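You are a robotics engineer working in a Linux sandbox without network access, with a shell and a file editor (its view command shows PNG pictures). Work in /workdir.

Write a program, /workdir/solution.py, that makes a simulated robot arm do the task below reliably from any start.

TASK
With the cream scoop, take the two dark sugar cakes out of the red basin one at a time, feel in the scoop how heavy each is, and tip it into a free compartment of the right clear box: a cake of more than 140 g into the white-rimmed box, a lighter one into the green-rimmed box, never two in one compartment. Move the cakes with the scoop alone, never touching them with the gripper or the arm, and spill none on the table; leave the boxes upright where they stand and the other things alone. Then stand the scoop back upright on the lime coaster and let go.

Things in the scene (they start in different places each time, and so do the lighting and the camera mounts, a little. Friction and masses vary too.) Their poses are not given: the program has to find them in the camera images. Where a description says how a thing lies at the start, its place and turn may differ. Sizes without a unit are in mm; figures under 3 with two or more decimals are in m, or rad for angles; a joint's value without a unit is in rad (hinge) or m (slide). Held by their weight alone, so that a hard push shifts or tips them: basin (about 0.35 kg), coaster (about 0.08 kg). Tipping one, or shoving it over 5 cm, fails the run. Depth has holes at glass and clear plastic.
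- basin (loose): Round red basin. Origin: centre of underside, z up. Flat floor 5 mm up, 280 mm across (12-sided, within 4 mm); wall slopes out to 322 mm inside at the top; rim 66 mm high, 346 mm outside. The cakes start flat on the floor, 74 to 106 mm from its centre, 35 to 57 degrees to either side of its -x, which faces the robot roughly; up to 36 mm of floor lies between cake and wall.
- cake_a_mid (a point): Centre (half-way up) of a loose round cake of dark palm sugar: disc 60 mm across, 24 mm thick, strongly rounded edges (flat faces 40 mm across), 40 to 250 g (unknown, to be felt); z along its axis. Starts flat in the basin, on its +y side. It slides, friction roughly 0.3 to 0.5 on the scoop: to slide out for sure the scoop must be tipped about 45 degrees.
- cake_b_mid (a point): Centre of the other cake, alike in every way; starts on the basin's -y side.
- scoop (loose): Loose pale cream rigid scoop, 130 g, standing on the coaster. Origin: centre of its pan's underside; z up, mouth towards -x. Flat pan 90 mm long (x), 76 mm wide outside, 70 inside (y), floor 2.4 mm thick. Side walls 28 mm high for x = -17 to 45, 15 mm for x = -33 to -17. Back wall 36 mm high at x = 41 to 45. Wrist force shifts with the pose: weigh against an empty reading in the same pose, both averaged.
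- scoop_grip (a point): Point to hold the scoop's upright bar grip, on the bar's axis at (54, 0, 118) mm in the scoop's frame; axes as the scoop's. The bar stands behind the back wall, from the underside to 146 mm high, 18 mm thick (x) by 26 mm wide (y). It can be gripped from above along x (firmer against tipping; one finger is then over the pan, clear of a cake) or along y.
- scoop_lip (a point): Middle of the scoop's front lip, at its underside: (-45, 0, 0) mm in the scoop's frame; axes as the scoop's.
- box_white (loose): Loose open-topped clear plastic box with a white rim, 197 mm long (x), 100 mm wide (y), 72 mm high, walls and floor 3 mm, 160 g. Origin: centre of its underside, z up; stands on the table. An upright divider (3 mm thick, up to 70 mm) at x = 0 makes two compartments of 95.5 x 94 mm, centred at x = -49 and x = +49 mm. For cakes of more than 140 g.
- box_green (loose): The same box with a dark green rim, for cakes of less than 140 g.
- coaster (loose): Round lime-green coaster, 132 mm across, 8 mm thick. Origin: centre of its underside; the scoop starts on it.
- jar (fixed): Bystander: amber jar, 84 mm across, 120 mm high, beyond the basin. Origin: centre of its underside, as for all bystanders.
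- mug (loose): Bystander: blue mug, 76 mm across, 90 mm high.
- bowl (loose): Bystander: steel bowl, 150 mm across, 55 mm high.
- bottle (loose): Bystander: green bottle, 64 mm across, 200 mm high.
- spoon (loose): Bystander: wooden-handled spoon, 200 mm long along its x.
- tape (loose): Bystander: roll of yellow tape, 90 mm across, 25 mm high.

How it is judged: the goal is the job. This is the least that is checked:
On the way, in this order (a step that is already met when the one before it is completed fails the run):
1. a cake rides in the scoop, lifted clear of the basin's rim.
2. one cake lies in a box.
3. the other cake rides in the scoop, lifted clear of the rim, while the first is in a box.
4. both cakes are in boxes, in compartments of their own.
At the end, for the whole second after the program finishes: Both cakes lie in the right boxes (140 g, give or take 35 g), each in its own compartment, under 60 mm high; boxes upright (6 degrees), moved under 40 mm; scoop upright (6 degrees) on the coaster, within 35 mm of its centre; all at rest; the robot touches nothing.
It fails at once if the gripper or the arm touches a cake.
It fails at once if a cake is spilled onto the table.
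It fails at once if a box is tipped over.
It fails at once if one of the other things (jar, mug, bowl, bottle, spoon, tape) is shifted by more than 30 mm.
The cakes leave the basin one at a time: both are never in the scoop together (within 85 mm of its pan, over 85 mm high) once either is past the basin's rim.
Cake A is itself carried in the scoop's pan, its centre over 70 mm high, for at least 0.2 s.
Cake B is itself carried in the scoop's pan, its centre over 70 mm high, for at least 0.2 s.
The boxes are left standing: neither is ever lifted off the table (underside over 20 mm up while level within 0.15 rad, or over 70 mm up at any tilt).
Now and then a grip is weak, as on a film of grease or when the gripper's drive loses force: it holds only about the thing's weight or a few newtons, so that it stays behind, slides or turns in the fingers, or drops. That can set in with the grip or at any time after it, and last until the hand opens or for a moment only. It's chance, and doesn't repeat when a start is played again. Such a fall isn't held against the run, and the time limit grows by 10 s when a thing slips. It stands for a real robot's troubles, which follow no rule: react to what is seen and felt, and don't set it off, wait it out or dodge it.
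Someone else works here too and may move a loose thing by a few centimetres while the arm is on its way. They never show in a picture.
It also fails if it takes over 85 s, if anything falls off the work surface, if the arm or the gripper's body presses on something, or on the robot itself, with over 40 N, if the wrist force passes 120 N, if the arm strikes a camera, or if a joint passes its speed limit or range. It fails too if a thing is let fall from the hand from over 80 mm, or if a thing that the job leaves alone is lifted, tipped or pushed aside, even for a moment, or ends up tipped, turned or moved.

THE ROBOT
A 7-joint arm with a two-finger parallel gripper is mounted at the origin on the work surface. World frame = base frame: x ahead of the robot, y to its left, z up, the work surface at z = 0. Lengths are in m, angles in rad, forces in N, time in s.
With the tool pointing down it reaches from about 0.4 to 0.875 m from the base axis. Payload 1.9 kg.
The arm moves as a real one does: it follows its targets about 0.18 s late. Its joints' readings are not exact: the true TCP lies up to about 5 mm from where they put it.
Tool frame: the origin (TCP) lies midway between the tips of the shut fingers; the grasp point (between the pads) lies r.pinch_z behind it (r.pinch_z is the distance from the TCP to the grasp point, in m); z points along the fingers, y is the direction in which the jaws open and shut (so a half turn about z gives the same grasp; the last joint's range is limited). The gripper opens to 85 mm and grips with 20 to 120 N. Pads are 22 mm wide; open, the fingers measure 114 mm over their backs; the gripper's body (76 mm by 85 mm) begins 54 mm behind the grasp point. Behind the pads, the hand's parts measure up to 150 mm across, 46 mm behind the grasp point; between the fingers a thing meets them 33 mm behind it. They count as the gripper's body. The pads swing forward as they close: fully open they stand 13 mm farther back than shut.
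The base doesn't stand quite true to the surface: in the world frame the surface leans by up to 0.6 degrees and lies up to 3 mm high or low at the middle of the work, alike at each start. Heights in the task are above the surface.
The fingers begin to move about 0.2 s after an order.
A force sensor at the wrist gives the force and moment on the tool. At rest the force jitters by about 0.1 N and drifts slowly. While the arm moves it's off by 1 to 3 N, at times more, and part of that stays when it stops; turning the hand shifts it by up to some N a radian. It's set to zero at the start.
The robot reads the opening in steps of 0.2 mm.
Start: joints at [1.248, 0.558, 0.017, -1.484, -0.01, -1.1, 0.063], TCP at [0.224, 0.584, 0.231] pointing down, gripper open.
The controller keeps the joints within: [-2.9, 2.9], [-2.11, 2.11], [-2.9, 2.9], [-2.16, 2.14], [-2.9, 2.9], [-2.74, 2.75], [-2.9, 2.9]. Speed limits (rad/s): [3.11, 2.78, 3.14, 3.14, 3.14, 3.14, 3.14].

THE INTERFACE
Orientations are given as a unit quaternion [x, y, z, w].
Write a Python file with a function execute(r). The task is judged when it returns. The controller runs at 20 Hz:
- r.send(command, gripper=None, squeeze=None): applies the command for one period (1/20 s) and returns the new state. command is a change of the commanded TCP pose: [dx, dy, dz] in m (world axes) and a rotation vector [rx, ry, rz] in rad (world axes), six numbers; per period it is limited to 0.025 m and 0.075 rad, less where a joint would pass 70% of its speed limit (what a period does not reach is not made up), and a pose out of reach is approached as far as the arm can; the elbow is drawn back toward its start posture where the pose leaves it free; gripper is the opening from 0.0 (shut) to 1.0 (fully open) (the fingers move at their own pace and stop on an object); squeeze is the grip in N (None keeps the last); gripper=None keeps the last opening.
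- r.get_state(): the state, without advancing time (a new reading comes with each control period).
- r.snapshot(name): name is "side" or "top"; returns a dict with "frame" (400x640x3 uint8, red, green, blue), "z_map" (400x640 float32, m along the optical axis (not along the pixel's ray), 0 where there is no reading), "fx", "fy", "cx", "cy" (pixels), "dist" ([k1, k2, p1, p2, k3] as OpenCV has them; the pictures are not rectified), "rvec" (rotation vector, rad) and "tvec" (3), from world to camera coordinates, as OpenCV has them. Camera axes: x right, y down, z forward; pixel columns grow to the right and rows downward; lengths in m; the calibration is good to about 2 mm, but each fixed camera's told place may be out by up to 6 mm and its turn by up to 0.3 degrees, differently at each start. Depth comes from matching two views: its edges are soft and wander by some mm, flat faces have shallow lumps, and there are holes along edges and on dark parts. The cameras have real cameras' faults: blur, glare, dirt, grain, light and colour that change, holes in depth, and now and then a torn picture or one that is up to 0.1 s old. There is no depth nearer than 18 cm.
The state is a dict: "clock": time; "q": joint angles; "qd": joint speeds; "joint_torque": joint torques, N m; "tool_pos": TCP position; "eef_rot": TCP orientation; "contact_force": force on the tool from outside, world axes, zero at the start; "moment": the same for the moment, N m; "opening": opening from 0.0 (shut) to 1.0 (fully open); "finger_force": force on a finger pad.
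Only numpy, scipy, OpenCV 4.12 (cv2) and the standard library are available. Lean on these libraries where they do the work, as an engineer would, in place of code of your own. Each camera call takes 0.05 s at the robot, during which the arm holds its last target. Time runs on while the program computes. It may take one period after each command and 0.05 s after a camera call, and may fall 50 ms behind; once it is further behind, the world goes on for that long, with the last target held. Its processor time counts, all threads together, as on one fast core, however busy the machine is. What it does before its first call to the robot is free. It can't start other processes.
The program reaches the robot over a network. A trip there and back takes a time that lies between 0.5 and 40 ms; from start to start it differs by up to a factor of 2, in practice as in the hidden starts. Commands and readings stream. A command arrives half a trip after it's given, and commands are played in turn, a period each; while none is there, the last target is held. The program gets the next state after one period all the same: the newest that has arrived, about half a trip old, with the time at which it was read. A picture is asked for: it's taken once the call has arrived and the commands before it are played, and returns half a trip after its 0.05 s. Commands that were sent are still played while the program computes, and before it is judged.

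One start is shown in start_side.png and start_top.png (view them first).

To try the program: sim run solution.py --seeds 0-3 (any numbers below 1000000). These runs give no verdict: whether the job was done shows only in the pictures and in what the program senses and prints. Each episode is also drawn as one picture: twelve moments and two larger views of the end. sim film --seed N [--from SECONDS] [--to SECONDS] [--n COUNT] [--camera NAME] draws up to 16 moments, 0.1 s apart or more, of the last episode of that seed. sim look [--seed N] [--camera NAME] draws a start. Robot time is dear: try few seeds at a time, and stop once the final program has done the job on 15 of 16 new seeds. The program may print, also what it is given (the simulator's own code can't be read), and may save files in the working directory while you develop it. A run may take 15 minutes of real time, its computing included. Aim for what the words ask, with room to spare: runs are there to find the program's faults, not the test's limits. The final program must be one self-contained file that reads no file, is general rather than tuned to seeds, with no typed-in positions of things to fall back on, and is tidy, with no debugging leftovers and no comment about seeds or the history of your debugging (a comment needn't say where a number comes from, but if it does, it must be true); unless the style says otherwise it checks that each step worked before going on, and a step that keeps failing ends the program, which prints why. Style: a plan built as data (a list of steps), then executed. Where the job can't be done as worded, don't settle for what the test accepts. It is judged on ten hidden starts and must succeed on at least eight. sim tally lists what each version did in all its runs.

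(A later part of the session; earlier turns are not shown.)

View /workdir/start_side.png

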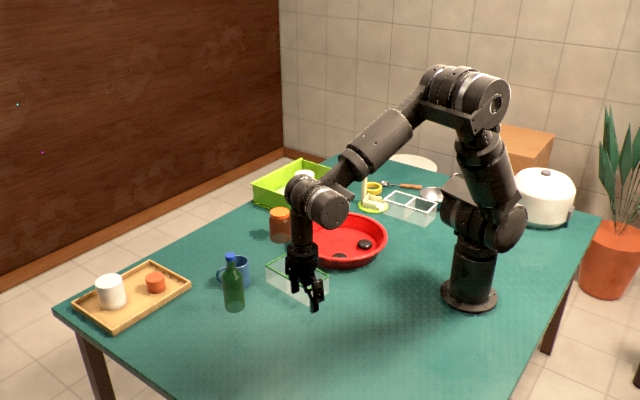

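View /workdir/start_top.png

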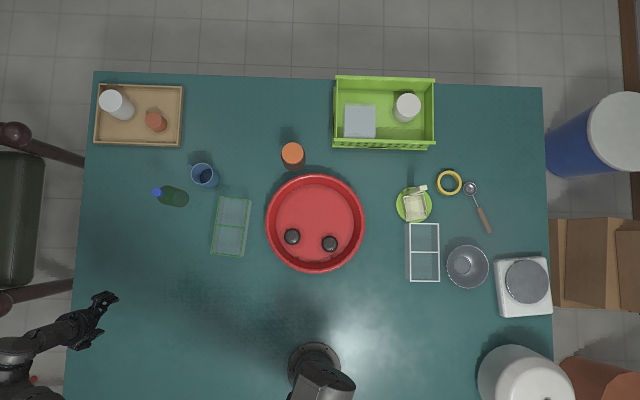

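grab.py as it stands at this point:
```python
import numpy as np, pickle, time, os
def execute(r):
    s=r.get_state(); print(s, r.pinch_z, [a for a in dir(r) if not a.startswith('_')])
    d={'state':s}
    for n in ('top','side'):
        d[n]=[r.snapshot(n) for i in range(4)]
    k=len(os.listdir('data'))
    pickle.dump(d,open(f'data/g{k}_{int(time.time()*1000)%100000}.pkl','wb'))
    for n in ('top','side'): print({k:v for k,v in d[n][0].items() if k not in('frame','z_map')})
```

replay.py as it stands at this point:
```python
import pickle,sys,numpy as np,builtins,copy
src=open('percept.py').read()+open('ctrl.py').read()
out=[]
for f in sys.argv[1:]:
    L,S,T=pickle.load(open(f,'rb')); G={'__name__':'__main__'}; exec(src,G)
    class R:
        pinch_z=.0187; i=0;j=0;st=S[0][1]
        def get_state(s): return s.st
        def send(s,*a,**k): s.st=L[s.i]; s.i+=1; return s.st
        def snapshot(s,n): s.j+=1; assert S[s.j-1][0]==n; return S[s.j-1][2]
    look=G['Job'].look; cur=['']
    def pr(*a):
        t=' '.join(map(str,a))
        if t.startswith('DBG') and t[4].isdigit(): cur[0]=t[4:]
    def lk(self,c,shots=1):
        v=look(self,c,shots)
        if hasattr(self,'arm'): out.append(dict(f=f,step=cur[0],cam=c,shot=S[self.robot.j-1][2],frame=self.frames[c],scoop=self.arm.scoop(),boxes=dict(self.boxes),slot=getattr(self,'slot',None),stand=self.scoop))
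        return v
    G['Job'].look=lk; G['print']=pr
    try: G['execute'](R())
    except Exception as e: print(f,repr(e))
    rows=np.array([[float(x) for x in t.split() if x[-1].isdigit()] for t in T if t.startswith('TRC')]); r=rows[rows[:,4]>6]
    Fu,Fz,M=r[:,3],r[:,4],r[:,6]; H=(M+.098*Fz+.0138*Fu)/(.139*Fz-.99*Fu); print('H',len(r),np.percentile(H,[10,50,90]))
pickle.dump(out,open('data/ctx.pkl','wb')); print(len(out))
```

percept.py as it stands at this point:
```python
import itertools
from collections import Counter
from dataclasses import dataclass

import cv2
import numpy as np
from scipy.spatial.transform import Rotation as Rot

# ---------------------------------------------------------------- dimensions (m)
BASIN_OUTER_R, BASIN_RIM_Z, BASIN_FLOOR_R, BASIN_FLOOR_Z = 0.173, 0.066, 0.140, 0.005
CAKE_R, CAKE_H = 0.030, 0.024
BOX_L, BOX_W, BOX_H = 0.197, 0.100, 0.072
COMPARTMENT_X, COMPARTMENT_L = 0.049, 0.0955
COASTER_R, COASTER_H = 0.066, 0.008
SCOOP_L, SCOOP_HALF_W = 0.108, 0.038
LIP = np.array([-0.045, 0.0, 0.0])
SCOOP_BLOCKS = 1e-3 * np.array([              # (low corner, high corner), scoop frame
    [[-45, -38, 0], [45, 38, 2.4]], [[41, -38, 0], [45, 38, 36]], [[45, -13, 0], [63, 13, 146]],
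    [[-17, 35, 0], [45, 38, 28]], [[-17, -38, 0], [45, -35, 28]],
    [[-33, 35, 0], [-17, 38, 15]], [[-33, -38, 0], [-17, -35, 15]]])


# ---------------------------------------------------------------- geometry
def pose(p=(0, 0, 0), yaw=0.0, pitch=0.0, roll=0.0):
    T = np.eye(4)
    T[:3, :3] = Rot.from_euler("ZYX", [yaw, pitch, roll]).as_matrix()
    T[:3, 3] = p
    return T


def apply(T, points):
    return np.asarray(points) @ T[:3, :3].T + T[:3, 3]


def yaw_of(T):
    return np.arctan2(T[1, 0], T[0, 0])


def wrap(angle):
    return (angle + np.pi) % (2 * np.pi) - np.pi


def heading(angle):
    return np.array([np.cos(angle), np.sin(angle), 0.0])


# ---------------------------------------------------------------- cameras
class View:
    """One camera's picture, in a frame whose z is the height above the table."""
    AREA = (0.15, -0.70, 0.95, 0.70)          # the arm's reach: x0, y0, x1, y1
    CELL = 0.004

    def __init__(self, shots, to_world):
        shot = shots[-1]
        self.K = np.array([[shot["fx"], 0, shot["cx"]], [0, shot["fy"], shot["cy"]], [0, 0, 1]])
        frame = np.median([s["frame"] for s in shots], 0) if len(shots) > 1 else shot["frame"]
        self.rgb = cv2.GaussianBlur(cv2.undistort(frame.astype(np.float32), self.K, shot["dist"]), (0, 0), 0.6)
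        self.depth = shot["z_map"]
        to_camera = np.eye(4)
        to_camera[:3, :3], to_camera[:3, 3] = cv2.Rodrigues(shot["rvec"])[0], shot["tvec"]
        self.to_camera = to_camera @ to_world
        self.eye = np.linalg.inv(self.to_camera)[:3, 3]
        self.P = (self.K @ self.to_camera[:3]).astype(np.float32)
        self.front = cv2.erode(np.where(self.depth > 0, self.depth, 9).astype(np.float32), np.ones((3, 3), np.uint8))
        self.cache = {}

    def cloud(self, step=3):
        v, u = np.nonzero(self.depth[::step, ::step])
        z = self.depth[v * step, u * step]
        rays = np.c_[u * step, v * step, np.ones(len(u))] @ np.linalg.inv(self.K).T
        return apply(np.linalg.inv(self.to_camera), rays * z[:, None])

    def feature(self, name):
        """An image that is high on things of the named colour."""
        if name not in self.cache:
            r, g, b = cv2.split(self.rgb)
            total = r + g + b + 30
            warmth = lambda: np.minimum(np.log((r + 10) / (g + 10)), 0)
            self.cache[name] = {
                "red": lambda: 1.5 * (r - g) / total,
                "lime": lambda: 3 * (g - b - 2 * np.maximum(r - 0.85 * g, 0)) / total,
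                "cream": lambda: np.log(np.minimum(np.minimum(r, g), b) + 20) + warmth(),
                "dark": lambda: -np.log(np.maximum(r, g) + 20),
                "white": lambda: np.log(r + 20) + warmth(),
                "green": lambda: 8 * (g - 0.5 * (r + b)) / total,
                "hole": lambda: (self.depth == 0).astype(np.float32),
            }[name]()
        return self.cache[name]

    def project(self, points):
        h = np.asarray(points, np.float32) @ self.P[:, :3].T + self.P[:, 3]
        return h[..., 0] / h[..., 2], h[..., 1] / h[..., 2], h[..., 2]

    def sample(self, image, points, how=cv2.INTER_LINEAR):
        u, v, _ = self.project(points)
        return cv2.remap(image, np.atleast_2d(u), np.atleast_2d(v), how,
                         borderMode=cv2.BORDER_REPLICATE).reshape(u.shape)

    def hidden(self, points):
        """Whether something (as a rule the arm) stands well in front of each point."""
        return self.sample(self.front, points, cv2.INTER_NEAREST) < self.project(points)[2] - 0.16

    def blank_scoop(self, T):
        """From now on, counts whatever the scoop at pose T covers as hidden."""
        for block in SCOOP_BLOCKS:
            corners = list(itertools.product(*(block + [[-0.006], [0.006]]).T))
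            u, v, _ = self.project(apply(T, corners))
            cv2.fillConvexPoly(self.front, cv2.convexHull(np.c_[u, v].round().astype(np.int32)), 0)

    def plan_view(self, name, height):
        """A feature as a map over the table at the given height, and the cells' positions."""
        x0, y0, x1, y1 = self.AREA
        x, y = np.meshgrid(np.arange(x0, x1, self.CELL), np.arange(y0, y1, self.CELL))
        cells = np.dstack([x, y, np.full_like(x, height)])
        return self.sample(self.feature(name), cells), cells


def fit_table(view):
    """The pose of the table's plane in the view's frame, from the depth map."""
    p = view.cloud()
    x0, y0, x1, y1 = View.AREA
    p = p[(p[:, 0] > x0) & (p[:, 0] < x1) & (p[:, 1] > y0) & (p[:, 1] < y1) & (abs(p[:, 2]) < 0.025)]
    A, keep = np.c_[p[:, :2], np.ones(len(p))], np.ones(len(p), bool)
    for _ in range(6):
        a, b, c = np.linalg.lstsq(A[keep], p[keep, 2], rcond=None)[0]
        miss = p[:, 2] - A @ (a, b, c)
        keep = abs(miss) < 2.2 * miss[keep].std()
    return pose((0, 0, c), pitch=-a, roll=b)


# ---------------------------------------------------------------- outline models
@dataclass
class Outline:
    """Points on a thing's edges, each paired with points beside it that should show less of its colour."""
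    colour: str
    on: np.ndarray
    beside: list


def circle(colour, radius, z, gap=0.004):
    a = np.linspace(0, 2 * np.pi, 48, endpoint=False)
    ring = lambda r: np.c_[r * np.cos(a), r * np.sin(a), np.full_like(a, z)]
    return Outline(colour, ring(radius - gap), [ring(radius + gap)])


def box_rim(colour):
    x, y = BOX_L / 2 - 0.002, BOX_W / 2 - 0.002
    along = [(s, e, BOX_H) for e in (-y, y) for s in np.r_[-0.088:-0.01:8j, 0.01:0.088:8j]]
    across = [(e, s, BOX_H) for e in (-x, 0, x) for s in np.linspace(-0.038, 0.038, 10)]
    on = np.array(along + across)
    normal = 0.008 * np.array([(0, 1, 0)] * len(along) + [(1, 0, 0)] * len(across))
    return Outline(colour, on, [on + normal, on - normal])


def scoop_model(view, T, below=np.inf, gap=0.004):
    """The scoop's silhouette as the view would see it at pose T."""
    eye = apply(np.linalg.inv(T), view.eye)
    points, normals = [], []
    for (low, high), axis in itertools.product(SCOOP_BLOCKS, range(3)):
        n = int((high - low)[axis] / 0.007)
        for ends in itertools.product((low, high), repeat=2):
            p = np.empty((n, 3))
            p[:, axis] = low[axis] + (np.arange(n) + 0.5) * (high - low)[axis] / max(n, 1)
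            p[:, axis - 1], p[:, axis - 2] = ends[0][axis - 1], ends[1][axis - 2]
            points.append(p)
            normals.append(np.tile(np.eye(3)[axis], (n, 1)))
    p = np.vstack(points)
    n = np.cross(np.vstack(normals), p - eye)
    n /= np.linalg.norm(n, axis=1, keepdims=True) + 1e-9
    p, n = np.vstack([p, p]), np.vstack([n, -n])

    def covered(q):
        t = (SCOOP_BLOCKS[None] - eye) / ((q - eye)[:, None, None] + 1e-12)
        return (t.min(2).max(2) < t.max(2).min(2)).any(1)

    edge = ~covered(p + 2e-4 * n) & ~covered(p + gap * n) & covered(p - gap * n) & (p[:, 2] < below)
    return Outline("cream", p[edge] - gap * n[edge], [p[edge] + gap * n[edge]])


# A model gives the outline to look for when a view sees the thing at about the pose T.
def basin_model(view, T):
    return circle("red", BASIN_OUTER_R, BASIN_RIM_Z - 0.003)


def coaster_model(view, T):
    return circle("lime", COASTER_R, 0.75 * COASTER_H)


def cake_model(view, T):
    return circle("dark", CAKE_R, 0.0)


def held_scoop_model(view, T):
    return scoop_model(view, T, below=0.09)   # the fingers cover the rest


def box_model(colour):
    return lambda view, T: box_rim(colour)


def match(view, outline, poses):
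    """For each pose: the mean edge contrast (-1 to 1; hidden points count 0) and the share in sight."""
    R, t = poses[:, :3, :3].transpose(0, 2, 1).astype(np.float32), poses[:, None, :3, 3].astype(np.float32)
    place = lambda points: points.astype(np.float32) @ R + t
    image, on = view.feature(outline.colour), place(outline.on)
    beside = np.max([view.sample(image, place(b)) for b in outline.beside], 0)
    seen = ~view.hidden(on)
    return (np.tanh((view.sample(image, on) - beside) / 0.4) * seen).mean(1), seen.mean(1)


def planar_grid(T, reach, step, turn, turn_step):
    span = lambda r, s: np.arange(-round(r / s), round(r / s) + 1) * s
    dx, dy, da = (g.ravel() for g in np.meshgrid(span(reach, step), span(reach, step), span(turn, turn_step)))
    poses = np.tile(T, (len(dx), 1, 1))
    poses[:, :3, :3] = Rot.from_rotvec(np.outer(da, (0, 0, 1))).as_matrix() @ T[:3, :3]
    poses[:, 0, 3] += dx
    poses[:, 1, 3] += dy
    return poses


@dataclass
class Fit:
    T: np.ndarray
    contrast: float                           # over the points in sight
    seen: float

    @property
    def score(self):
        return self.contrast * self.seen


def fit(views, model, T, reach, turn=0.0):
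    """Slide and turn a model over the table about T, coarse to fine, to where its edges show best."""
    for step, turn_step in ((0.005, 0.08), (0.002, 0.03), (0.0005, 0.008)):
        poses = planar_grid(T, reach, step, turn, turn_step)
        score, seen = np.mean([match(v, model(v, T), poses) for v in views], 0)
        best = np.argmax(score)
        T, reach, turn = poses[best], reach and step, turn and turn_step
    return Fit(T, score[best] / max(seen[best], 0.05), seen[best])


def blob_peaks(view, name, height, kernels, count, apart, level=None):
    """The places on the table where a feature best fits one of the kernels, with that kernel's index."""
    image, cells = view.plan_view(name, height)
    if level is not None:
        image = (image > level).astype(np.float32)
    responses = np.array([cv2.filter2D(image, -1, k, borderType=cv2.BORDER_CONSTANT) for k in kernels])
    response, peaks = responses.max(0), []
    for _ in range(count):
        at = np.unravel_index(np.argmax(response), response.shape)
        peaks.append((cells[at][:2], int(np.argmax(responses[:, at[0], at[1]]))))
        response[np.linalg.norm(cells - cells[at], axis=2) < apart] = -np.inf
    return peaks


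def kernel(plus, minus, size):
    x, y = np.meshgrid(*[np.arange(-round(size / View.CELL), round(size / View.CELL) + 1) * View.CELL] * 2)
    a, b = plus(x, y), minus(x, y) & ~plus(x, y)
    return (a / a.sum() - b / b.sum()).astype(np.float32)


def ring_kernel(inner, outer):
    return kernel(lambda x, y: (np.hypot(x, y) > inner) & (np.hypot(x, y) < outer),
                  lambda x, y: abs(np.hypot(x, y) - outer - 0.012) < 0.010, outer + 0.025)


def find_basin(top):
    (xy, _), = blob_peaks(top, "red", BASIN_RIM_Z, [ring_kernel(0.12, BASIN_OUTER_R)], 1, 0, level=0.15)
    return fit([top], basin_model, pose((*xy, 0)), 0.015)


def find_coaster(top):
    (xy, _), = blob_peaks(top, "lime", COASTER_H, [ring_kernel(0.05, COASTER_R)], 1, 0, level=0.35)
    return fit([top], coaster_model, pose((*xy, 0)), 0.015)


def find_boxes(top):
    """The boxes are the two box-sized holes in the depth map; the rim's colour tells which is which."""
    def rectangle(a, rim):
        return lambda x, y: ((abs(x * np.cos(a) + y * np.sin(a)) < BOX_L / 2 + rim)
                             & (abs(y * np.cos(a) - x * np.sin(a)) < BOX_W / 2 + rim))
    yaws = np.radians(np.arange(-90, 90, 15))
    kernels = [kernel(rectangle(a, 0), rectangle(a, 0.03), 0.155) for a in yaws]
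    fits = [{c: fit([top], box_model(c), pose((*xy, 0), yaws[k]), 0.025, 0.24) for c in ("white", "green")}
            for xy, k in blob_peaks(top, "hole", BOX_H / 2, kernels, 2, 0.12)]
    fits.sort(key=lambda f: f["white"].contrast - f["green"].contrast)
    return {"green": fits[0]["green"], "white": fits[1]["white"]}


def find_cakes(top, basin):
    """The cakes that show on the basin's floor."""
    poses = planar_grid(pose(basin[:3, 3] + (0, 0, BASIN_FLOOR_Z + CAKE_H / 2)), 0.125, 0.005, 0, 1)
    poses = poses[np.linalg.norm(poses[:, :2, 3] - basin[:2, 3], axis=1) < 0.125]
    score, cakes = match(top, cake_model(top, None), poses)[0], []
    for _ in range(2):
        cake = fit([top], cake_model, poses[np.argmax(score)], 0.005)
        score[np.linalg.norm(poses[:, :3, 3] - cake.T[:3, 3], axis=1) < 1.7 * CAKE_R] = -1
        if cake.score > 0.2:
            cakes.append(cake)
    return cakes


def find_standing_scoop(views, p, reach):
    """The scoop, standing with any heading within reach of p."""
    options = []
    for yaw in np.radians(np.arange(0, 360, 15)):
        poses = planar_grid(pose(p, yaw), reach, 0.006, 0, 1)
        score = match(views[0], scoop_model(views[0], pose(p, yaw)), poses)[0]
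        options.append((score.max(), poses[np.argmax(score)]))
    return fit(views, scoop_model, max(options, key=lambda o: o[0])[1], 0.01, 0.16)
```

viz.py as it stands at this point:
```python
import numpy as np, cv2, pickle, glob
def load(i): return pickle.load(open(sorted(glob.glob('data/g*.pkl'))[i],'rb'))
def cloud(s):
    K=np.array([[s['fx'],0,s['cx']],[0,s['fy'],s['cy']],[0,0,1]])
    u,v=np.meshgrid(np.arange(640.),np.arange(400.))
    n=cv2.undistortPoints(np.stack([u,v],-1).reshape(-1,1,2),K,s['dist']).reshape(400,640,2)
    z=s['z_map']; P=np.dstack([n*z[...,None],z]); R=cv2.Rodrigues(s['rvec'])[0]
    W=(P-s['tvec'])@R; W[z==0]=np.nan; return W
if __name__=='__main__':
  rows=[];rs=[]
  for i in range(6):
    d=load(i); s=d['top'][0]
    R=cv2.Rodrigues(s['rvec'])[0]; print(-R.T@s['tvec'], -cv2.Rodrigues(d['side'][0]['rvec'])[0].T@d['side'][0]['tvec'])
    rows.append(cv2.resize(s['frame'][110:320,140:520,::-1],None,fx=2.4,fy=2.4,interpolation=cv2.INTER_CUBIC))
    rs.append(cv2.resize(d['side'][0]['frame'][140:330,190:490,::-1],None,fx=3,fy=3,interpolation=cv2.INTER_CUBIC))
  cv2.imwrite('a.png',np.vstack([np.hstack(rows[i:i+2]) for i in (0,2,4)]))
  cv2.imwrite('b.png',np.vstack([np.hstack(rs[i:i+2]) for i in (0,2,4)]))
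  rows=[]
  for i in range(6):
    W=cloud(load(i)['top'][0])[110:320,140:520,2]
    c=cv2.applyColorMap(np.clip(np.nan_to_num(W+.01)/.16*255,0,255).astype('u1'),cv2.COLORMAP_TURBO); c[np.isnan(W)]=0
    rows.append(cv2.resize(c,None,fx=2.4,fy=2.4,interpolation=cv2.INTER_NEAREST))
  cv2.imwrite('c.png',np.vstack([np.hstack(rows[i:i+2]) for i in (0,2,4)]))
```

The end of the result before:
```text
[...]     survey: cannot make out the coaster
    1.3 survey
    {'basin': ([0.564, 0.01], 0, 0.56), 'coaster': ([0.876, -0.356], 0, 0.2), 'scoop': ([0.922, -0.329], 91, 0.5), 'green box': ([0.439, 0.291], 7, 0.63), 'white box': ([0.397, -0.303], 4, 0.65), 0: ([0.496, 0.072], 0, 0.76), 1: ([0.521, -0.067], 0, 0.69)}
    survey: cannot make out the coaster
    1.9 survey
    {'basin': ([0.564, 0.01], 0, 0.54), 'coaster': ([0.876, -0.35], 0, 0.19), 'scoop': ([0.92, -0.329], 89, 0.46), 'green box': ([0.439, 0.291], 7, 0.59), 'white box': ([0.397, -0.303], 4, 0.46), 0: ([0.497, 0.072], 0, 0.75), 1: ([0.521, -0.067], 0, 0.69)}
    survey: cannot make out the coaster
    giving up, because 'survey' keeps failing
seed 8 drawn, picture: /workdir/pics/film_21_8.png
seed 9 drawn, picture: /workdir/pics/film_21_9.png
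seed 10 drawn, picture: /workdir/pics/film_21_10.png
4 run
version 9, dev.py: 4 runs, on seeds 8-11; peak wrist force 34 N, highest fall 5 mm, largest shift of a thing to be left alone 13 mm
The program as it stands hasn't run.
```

```bash
cd /workdir; cat > ctx.py <<'E'
from percept import *
import pickle,glob
def ctx(n): return sum((pickle.load(open(f,'rb')) for f in sorted(glob.glob(f'data/r{n}.c*'))),[])
def V(c): return View([c['shot']],c['frame'])
def crop(v,p,items=(),h=45,f=6,img=None):
    im=v.rgb[...,::-1].clip(0,255).astype('u1') if img is None else cv2.cvtColor(img.clip(0,255).astype('u1'),cv2.COLOR_GRAY2BGR)
    u,w,_=v.project(np.array(p)); u=int(np.clip(u,h,640-h));w=int(np.clip(w,h,400-h))
    im=cv2.resize(im[w-h:w+h,u-h:u+h],None,fx=f,fy=f,interpolation=cv2.INTER_CUBIC)
    for m,T,col in items:
        o=m(v,T); a,b,_=v.project(apply(T,(o.on+o.beside[0])/2 if len(o.beside)==1 else o.on))
        for x,y in zip(a,b): cv2.circle(im,(int((x-u+h+.5)*f),int((y-w+h+.5)*f)),1,col,-1)
    return im
def sheet(ims,n):
    ims=ims+[ims[0]*0]*(-len(ims)%n); cv2.imwrite('a.png',np.vstack([np.hstack(ims[i:i+n]) for i in range(0,len(ims),n)]))
E
python3 - <<'E'
from ctx import *
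ims=[]
for n in (18069275,18069123):
    v=V(ctx(n)[0]); ims+= [crop(v,(.7,-.3,0),h=90,f=3)]; 
ims+=[crop(v,(.7,-.3,0),h=90,f=3,img=v.feature('lime')*200+50)]
C=[c for c in ctx(18068982) if 'carry' in c['step']]
for c in C[0:1]+C[2:4]:
    v=V(c); ims.append(crop(v,c['scoop'][:3,3],[(held_scoop_model,c['scoop'],(255,0,255)),(box_model('green'),c['boxes'][c['slot'][0]],(0,0,255))]))
ims.append(crop(V(C[2]),C[2]['scoop'][:3,3]))
c=ctx(18068982)[0]; ims.append(crop(V(c),C[2]['scoop'][:3,3],[(box_model('green'),C[2]['boxes']['green'],(0,0,255))]))
sheet(ims,3)
E
```

View /workdir/a.png

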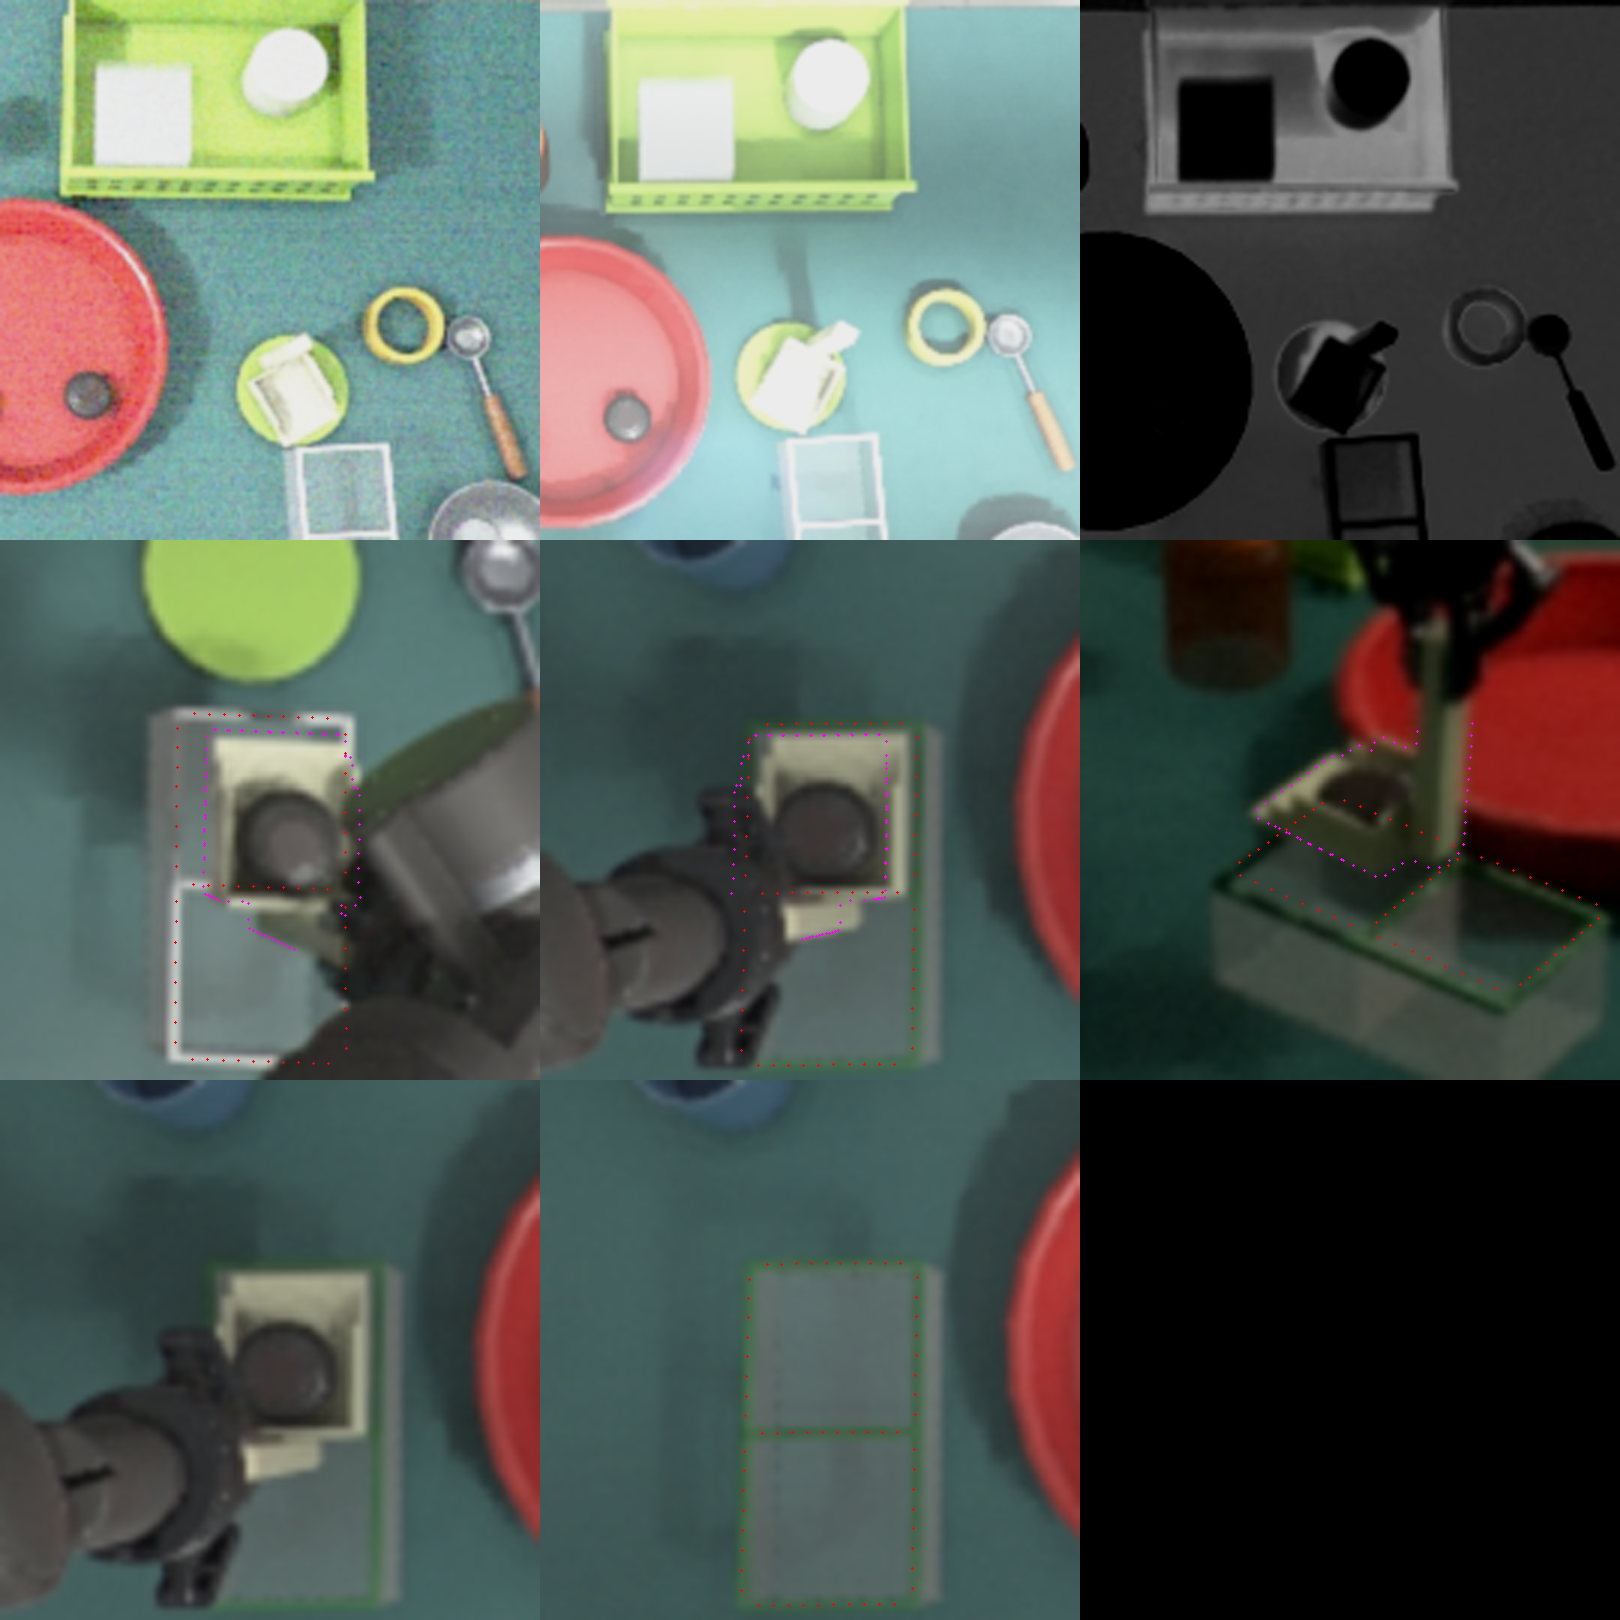

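```bash
cd /workdir; cat > grab.py <<'E'
import pickle, time
def execute(r):
    d={n:[r.snapshot(n) for i in range(3)] for n in ('top','side')}
    n=f'data/g9_{int(time.time()*1e6)%10**10}.pkl'; pickle.dump(d,open(n,'wb')); print(n)
E
sim run grab.py --seeds 12-35 | grep -E "^seed|data/" | paste - - | cut -c1-100 | head -30
python3 - <<'E'
s=open('percept.py').read()
def rep(a,b,n=1):
    global s
    assert s.count(a)==n,(a,s.count(a))
    s=s.replace(a,b)
rep('''"lime": lambda: 3 * (g - b - 2 * np.maximum(r - 0.85 * g, 0)) / total,''','''"lime": lambda: 3 * (0.6 * g + 0.4 * np.minimum(r, g) - b - np.maximum(r - g, 0)) / total,''')
a=s.index("def find_coaster");b=s.index("def find_boxes")
s=s[:a]+'''def find_coaster_and_scoop(top):
    """Of the lime rings on the table, the one that has the scoop standing on it, with its bar in the depth map."""
    cloud, options = top.cloud(step=1), []
    for xy, _ in blob_peaks(top, "lime", COASTER_H, [ring_kernel(0.05, COASTER_R)], 8, 0.05):
        heights = cloud[np.linalg.norm(cloud[:, :2] - xy, axis=1) < COASTER_R + 0.025, 2]
        if len(heights) and np.percentile(heights, 80) < 0.05 and 0.09 < np.percentile(heights, 99.7) < 0.18:
            coaster = fit([top], coaster_model, pose((*xy, 0)), 0.02)
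            options.append((coaster, find_standing_scoop([top], coaster.T[:3, 3] + (0, 0, COASTER_H), 0.036)))
    return max(options, key=lambda o: o[0].score + o[1].score, default=(Fit(np.eye(4), 0, 0),) * 2)


'''+s[b:]
rep("    for yaw in np.radians(np.arange(0, 360, 15)):","    for yaw in np.radians(np.arange(-180, 180, 15)):")
rep('''def blob_peaks(view, name, height, kernels, count, apart, level=None):''','''def blob_peaks(view, name, height, kernels, count, apart):''')
rep('''    if level is not None:
        image = (image > level).astype(np.float32)
''','')
rep(", 1, 0, level=0.15)",", 1, 0)")
rep("borderType=cv2.BORDER_CONSTANT","borderType=cv2.BORDER_REPLICATE")
open('percept.py','w').write(s)
E
cat > t5.py <<'E'
from ctx import *
import time
sets=[(f,pickle.load(open(f,'rb'))['top'][:3]) for f in sorted(glob.glob('data/g*.pkl'))]+[(n,[ctx(n)[0]['shot']]) for n in (18069275,18069123,18068982,18069183)]
ims=[]
for n,sh in sets:
    t=time.process_time(); top=View(sh,fit_table(View(sh[-1:],np.eye(4))))
    b=find_basin(top); c,s=find_coaster_and_scoop(top); bx=find_boxes(top); ck=find_cakes(top,b.T)
    al=[(b,basin_model),(c,coaster_model),(s,scoop_model),(bx['white'],box_model('white')),(bx['green'],box_model('green'))]+[(k,cake_model) for k in ck]
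    print(len(ims),' | '.join('%3.0f %4.0f %3.0f %.2f'%(*f.T[:2,3]*1e3,np.degrees(yaw_of(f.T)),f.contrast) for f,m in al),'%.1fs'%(time.process_time()-t), 'off %.0f'%(np.linalg.norm((s.T-c.T)[:2,3])*1e3))
    im=crop(top,(.5,-.02,0),[(m,f.T,(255,0,255)) for f,m in al[1:]],h=150,f=1)[90:225]; ims.append(cv2.resize(im,None,fx=1.5,fy=1.5))
sheet(ims,4)
E
OMP_NUM_THREADS=1 python3 t5.py
```

View /workdir/a.png

```text
seed 12: ran (1.68 s)	    data/g9_8225790395.pkl
seed 13: ran (1.64 s)	    data/g9_8225691844.pkl
seed 14: ran (1.67 s)	    data/g9_8225225106.pkl
seed 15: ran (1.67 s)	    data/g9_8225681598.pkl
seed 16: ran (1.67 s)	    data/g9_8232003094.pkl
seed 17: ran (1.65 s)	    data/g9_8232674704.pkl
seed 18: ran (1.65 s)	    data/g9_8232919974.pkl
seed 19: ran (1.67 s)	    data/g9_8232759229.pkl
seed 20: ran (1.67 s)	    data/g9_8239388331.pkl
seed 21: ran (1.68 s)	    data/g9_8239925985.pkl
seed 22: ran (1.67 s)	    data/g9_8239989881.pkl
seed 23: ran (1.64 s)	    data/g9_8240266761.pkl
seed 24: ran (1.67 s)	    data/g9_8246688959.pkl
seed 25: ran (1.65 s)	    data/g9_8246773210.pkl
seed 26: ran (1.64 s)	    data/g9_8247071279.pkl
seed 27: ran (1.67 s)	    data/g9_8247640599.pkl
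seed 28: ran (1.67 s)	    data/g9_8253916207.pkl
seed 29: ran (1.65 s)	    data/g9_8253965946.pkl
seed 30: ran (1.64 s)	    data/g9_8253912888.pkl
seed 31: ran (1.66 s)	    data/g9_8254909654.pkl
seed 32: ran (1.67 s)	    data/g9_8261394448.pkl
seed 33: ran (1.67 s)	    data/g9_8261519217.pkl
seed 34: ran (1.65 s)	    data/g9_8261391771.pkl
seed 35: ran (1.64 s)	    data/g9_8262645007.pkl
0 577    7   0 0.78 | 584 -291   0 0.65 | 571 -286   5 0.81 | 420 -334   2 0.83 | 469  387  -2 0.66 | 532   93   0 0.86 | 488  -43   0 0.85 1.1s off 14
1 608   31   0 0.70 | 598 -311   0 0.62 | 580 -309  -7 0.89 | 396 -288  -1 0.80 | 507  327  -3 0.49 | 530  -32   0 0.67 | 559  106   0 0.40 0.7s off 18
2 520  -12   0 0.79 | 564 -347   0 0.70 | 551 -348  11 0.87 | 386 -284  -5 0.84 | 461  311  -7 0.67 | 450  -63   0 0.90 | 466   75   0 0.69 0.6s off 13
3 576   50   0 0.76 | 607 -283   0 0.67 | 596 -287  -5 0.86 | 397 -294  -0 0.84 | 463  401  -3 0.64 | 545  -41   0 0.84 | 491   86   0 0.82 0.6s off 12
4 521   12   0 0.75 | 560 -274   0 0.62 | 545 -276  10 0.83 | 416  359   3 0.73 | 389 -291  -2 0.69 | 457  -57   0 0.81 | 443   79   0 0.79 0.8s off 16
5 500   70   0 0.70 | 602 -249   0 0.67 | 592 -251   6 0.89 | 420  378   4 0.70 | 435 -283  -6 0.71 | 421   24   0 0.87 | 435  141   0 0.67 0.4s off 11
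6 506  -28   0 0.72 | 592 -277   0 0.57 | 574 -285 -18 0.60 | 420 -326   0 0.88 | 492  382  -2 0.74 | 443   33   0 0.87 | 448  -96   0 0.86 0.8s off 19
7 542   68   0 0.76 | 575 -310   0 0.58 | 574 -335 145 0.48 | 404  370   5 0.86 | 412 -372   6 0.67 | 473   20   0 0.91 | 490  132   0 0.91 0.9s off 25
8 574   59   0 0.73 | 615 -276   0 0.59 | 599 -282   3 0.86 | 442 -307  -1 0.83 | 479  342   6 0.58 | 519  130   0 0.86 | 509   -9   0 0.87 0.9s off 18
9 529   33   0 0.79 | 591 -310   0 0.62 | 583 -312   4 0.63 | 489  332  -1 0.83 | 424 -353  -4 0.66 | 470   99   0 0.89 | 472  -19   0 0.89 0.7s off 8
10 488   40   0 0.74 | 580 -308   0 0.59 | 568 -307 -174 0.66 | 417 -352   7 0.65 | 435  368  -3 0.70 | 426   92   0 0.90 | 418  -22   0 0.85 0.6s off 12
11 571   -6   0 0.80 | 595 -265   0 0.63 | 578 -265  -3 0.93 | 393  354  -7 0.75 | 426 -315   5 0.60 | 505  -70   0 0.91 | 508   64   0 0.81 0.4s off 16
12 499   29   0 0.74 | 631 -233   0 0.63 | 617 -243  32 0.71 | 494  325   0 0.84 | 453 -288   0 0.67 | 424   90   0 0.87 | 429  -50   0 0.68 1.2s off 17
13 563    0   0 0.71 | 587 -316   0 0.58 | 576 -315 -16 0.75 | 424 -366   2 0.68 | 535  351   0 0.61 | 499   69   0 0.80 | 487  -57   0 0.78 0.4s off 12
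14 528   50   0 0.78 | 615 -269   0 0.63 | 600 -276  -5 0.85 | 451 -289  -2 0.83 | 504  335   1 0.75 | 440   77   0 0.89 | 496  -43   0 0.76 0.4s off 17
15 555   31   0 0.78 | 611 -270   0 0.67 | 601 -280   6 0.79 | 444 -327   3 0.86 | 484  292   1 0.68 | 509  110   0 0.91 | 474  -30   0 0.88 1.0s off 14
16 552   -4   0 0.71 | 575 -343   0 0.67 | 561 -339  14 0.79 | 412 -384   4 0.74 | 460  351   5 0.66 | 494  -83   0 0.77 | 474   55   0 0.50 1.2s off 15
17 519  -44   0 0.77 | 605 -280   0 0.63 | 592 -287  -3 0.60 | 452  346   3 0.86 | 416 -307   5 0.65 | 444   16   0 0.88 | 470 -107   0 0.87 1.2s off 15
18 553   33   0 0.80 | 602 -307   0 0.68 | 592 -305  -5 0.86 | 400 -314   1 0.85 | 439  373  -5 0.67 | 503  -32   0 0.90 | 486   93   0 0.91 0.9s off 10
19 535  -38   0 0.73 | 615 -290   0 0.57 | 619 -311 164 0.54 | 386 -335   6 0.87 | 466  327   2 0.68 | 476   23   0 0.87 | 480 -104   0 0.84 0.9s off 21
20 503   23   0 0.77 | 595 -257   0 0.65 | 580 -267   4 0.88 | 372 -365   5 0.89 | 397  298  -1 0.69 | 462  102   0 0.92 | 440  -28   0 0.92 0.6s off 19
21 541   -2   0 0.76 | 595 -334   0 0.71 | 587 -331  10 0.63 | 446  357   5 0.86 | 386 -385   0 0.72 | 480  -46   0 0.90 | 492   78   0 0.89 1.0s off 8
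22 503   74   0 0.80 | 590 -281   0 0.61 | 574 -282  21 0.63 | 493  365   1 0.85 | 421 -313   7 0.65 | 428  126   0 0.89 | 466  -15   0 0.78 0.7s off 17
23 508   43   0 0.75 | 621 -291   0 0.59 | 629 -299 174 0.46 | 451 -327  -2 0.87 | 516  374  -6 0.70 | 438   -7   0 0.86 | 443  114   0 0.82 0.8s off 11
24 541   46   0 0.81 | 568 -341   0 0.65 | 557 -346 -17 0.89 | 396 -407   0 0.82 | 510  381   0 0.68 | 483  114   0 0.91 | 462    3   0 0.90 0.8s off 12
25 554  -52   0 0.78 | 606 -314   0 0.71 | 598 -316  10 0.83 | 463  344  -5 0.85 | 393 -347   5 0.73 | 499    6   0 0.91 | 501 -118   0 0.86 0.4s off 8
26 505  -48   0 0.78 | 605 -283   0 0.62 | 604 -282 169 0.55 | 389  278  -0 0.76 | 445 -390   1 0.69 | 446 -123   0 0.90 | 432   14   0 0.88 1.0s off 1
27 502   65   0 0.62 | 592 -290   0 0.63 | 582 -296 -17 0.85 | 444  389   0 0.43 | 423 -354  -4 0.60 | 447   -1   0 0.79 | 444  140   0 0.67 0.4s off 11
28 604   51   0 0.80 | 554 -298   0 0.61 | 538 -291 -25 0.87 | 479  312  -6 0.80 | 381 -337   1 0.77 | 541    4   0 0.92 | 561  136   0 0.86 0.8s off 18
29 573  -33   0 0.80 | 584 -351   0 0.64 | 568 -345 -17 0.84 | 511  320  -6 0.87 | 391 -332  -6 0.68 | 530  -99   0 0.90 | 492    8   0 0.86 0.4s off 17
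30 600    7   0 0.70 | 556 -321   0 0.64 | 545 -321  30 0.80 | 389 -363   4 0.70 | 403  376   3 0.51 | 545  -77   0 0.83 | 525   64   0 0.75 0.6s off 11
31 564   10   0 0.53 | 573 -266   0 0.42 | 559 -271 -29 0.72 | 397 -303   4 0.61 | 439  291   7 0.59 | 496   71   0 0.69 | 521  -67   0 0.64 1.2s off 15
32 522   26   0 0.76 | 576 -336   0 0.63 | 559 -339   1 0.78 | 391 -321  -1 0.88 | 462  293   2 0.77 | 458   78   0 0.88 | 463  -52   0 0.61 0.4s off 17
33 518  -46   0 0.79 | 614 -287   0 0.64 | 601 -296   3 0.90 | 416  326   6 0.79 | 414 -325   5 0.73 | 443  -87   0 0.90 | 469   24   0 0.89 0.6s off 16
```

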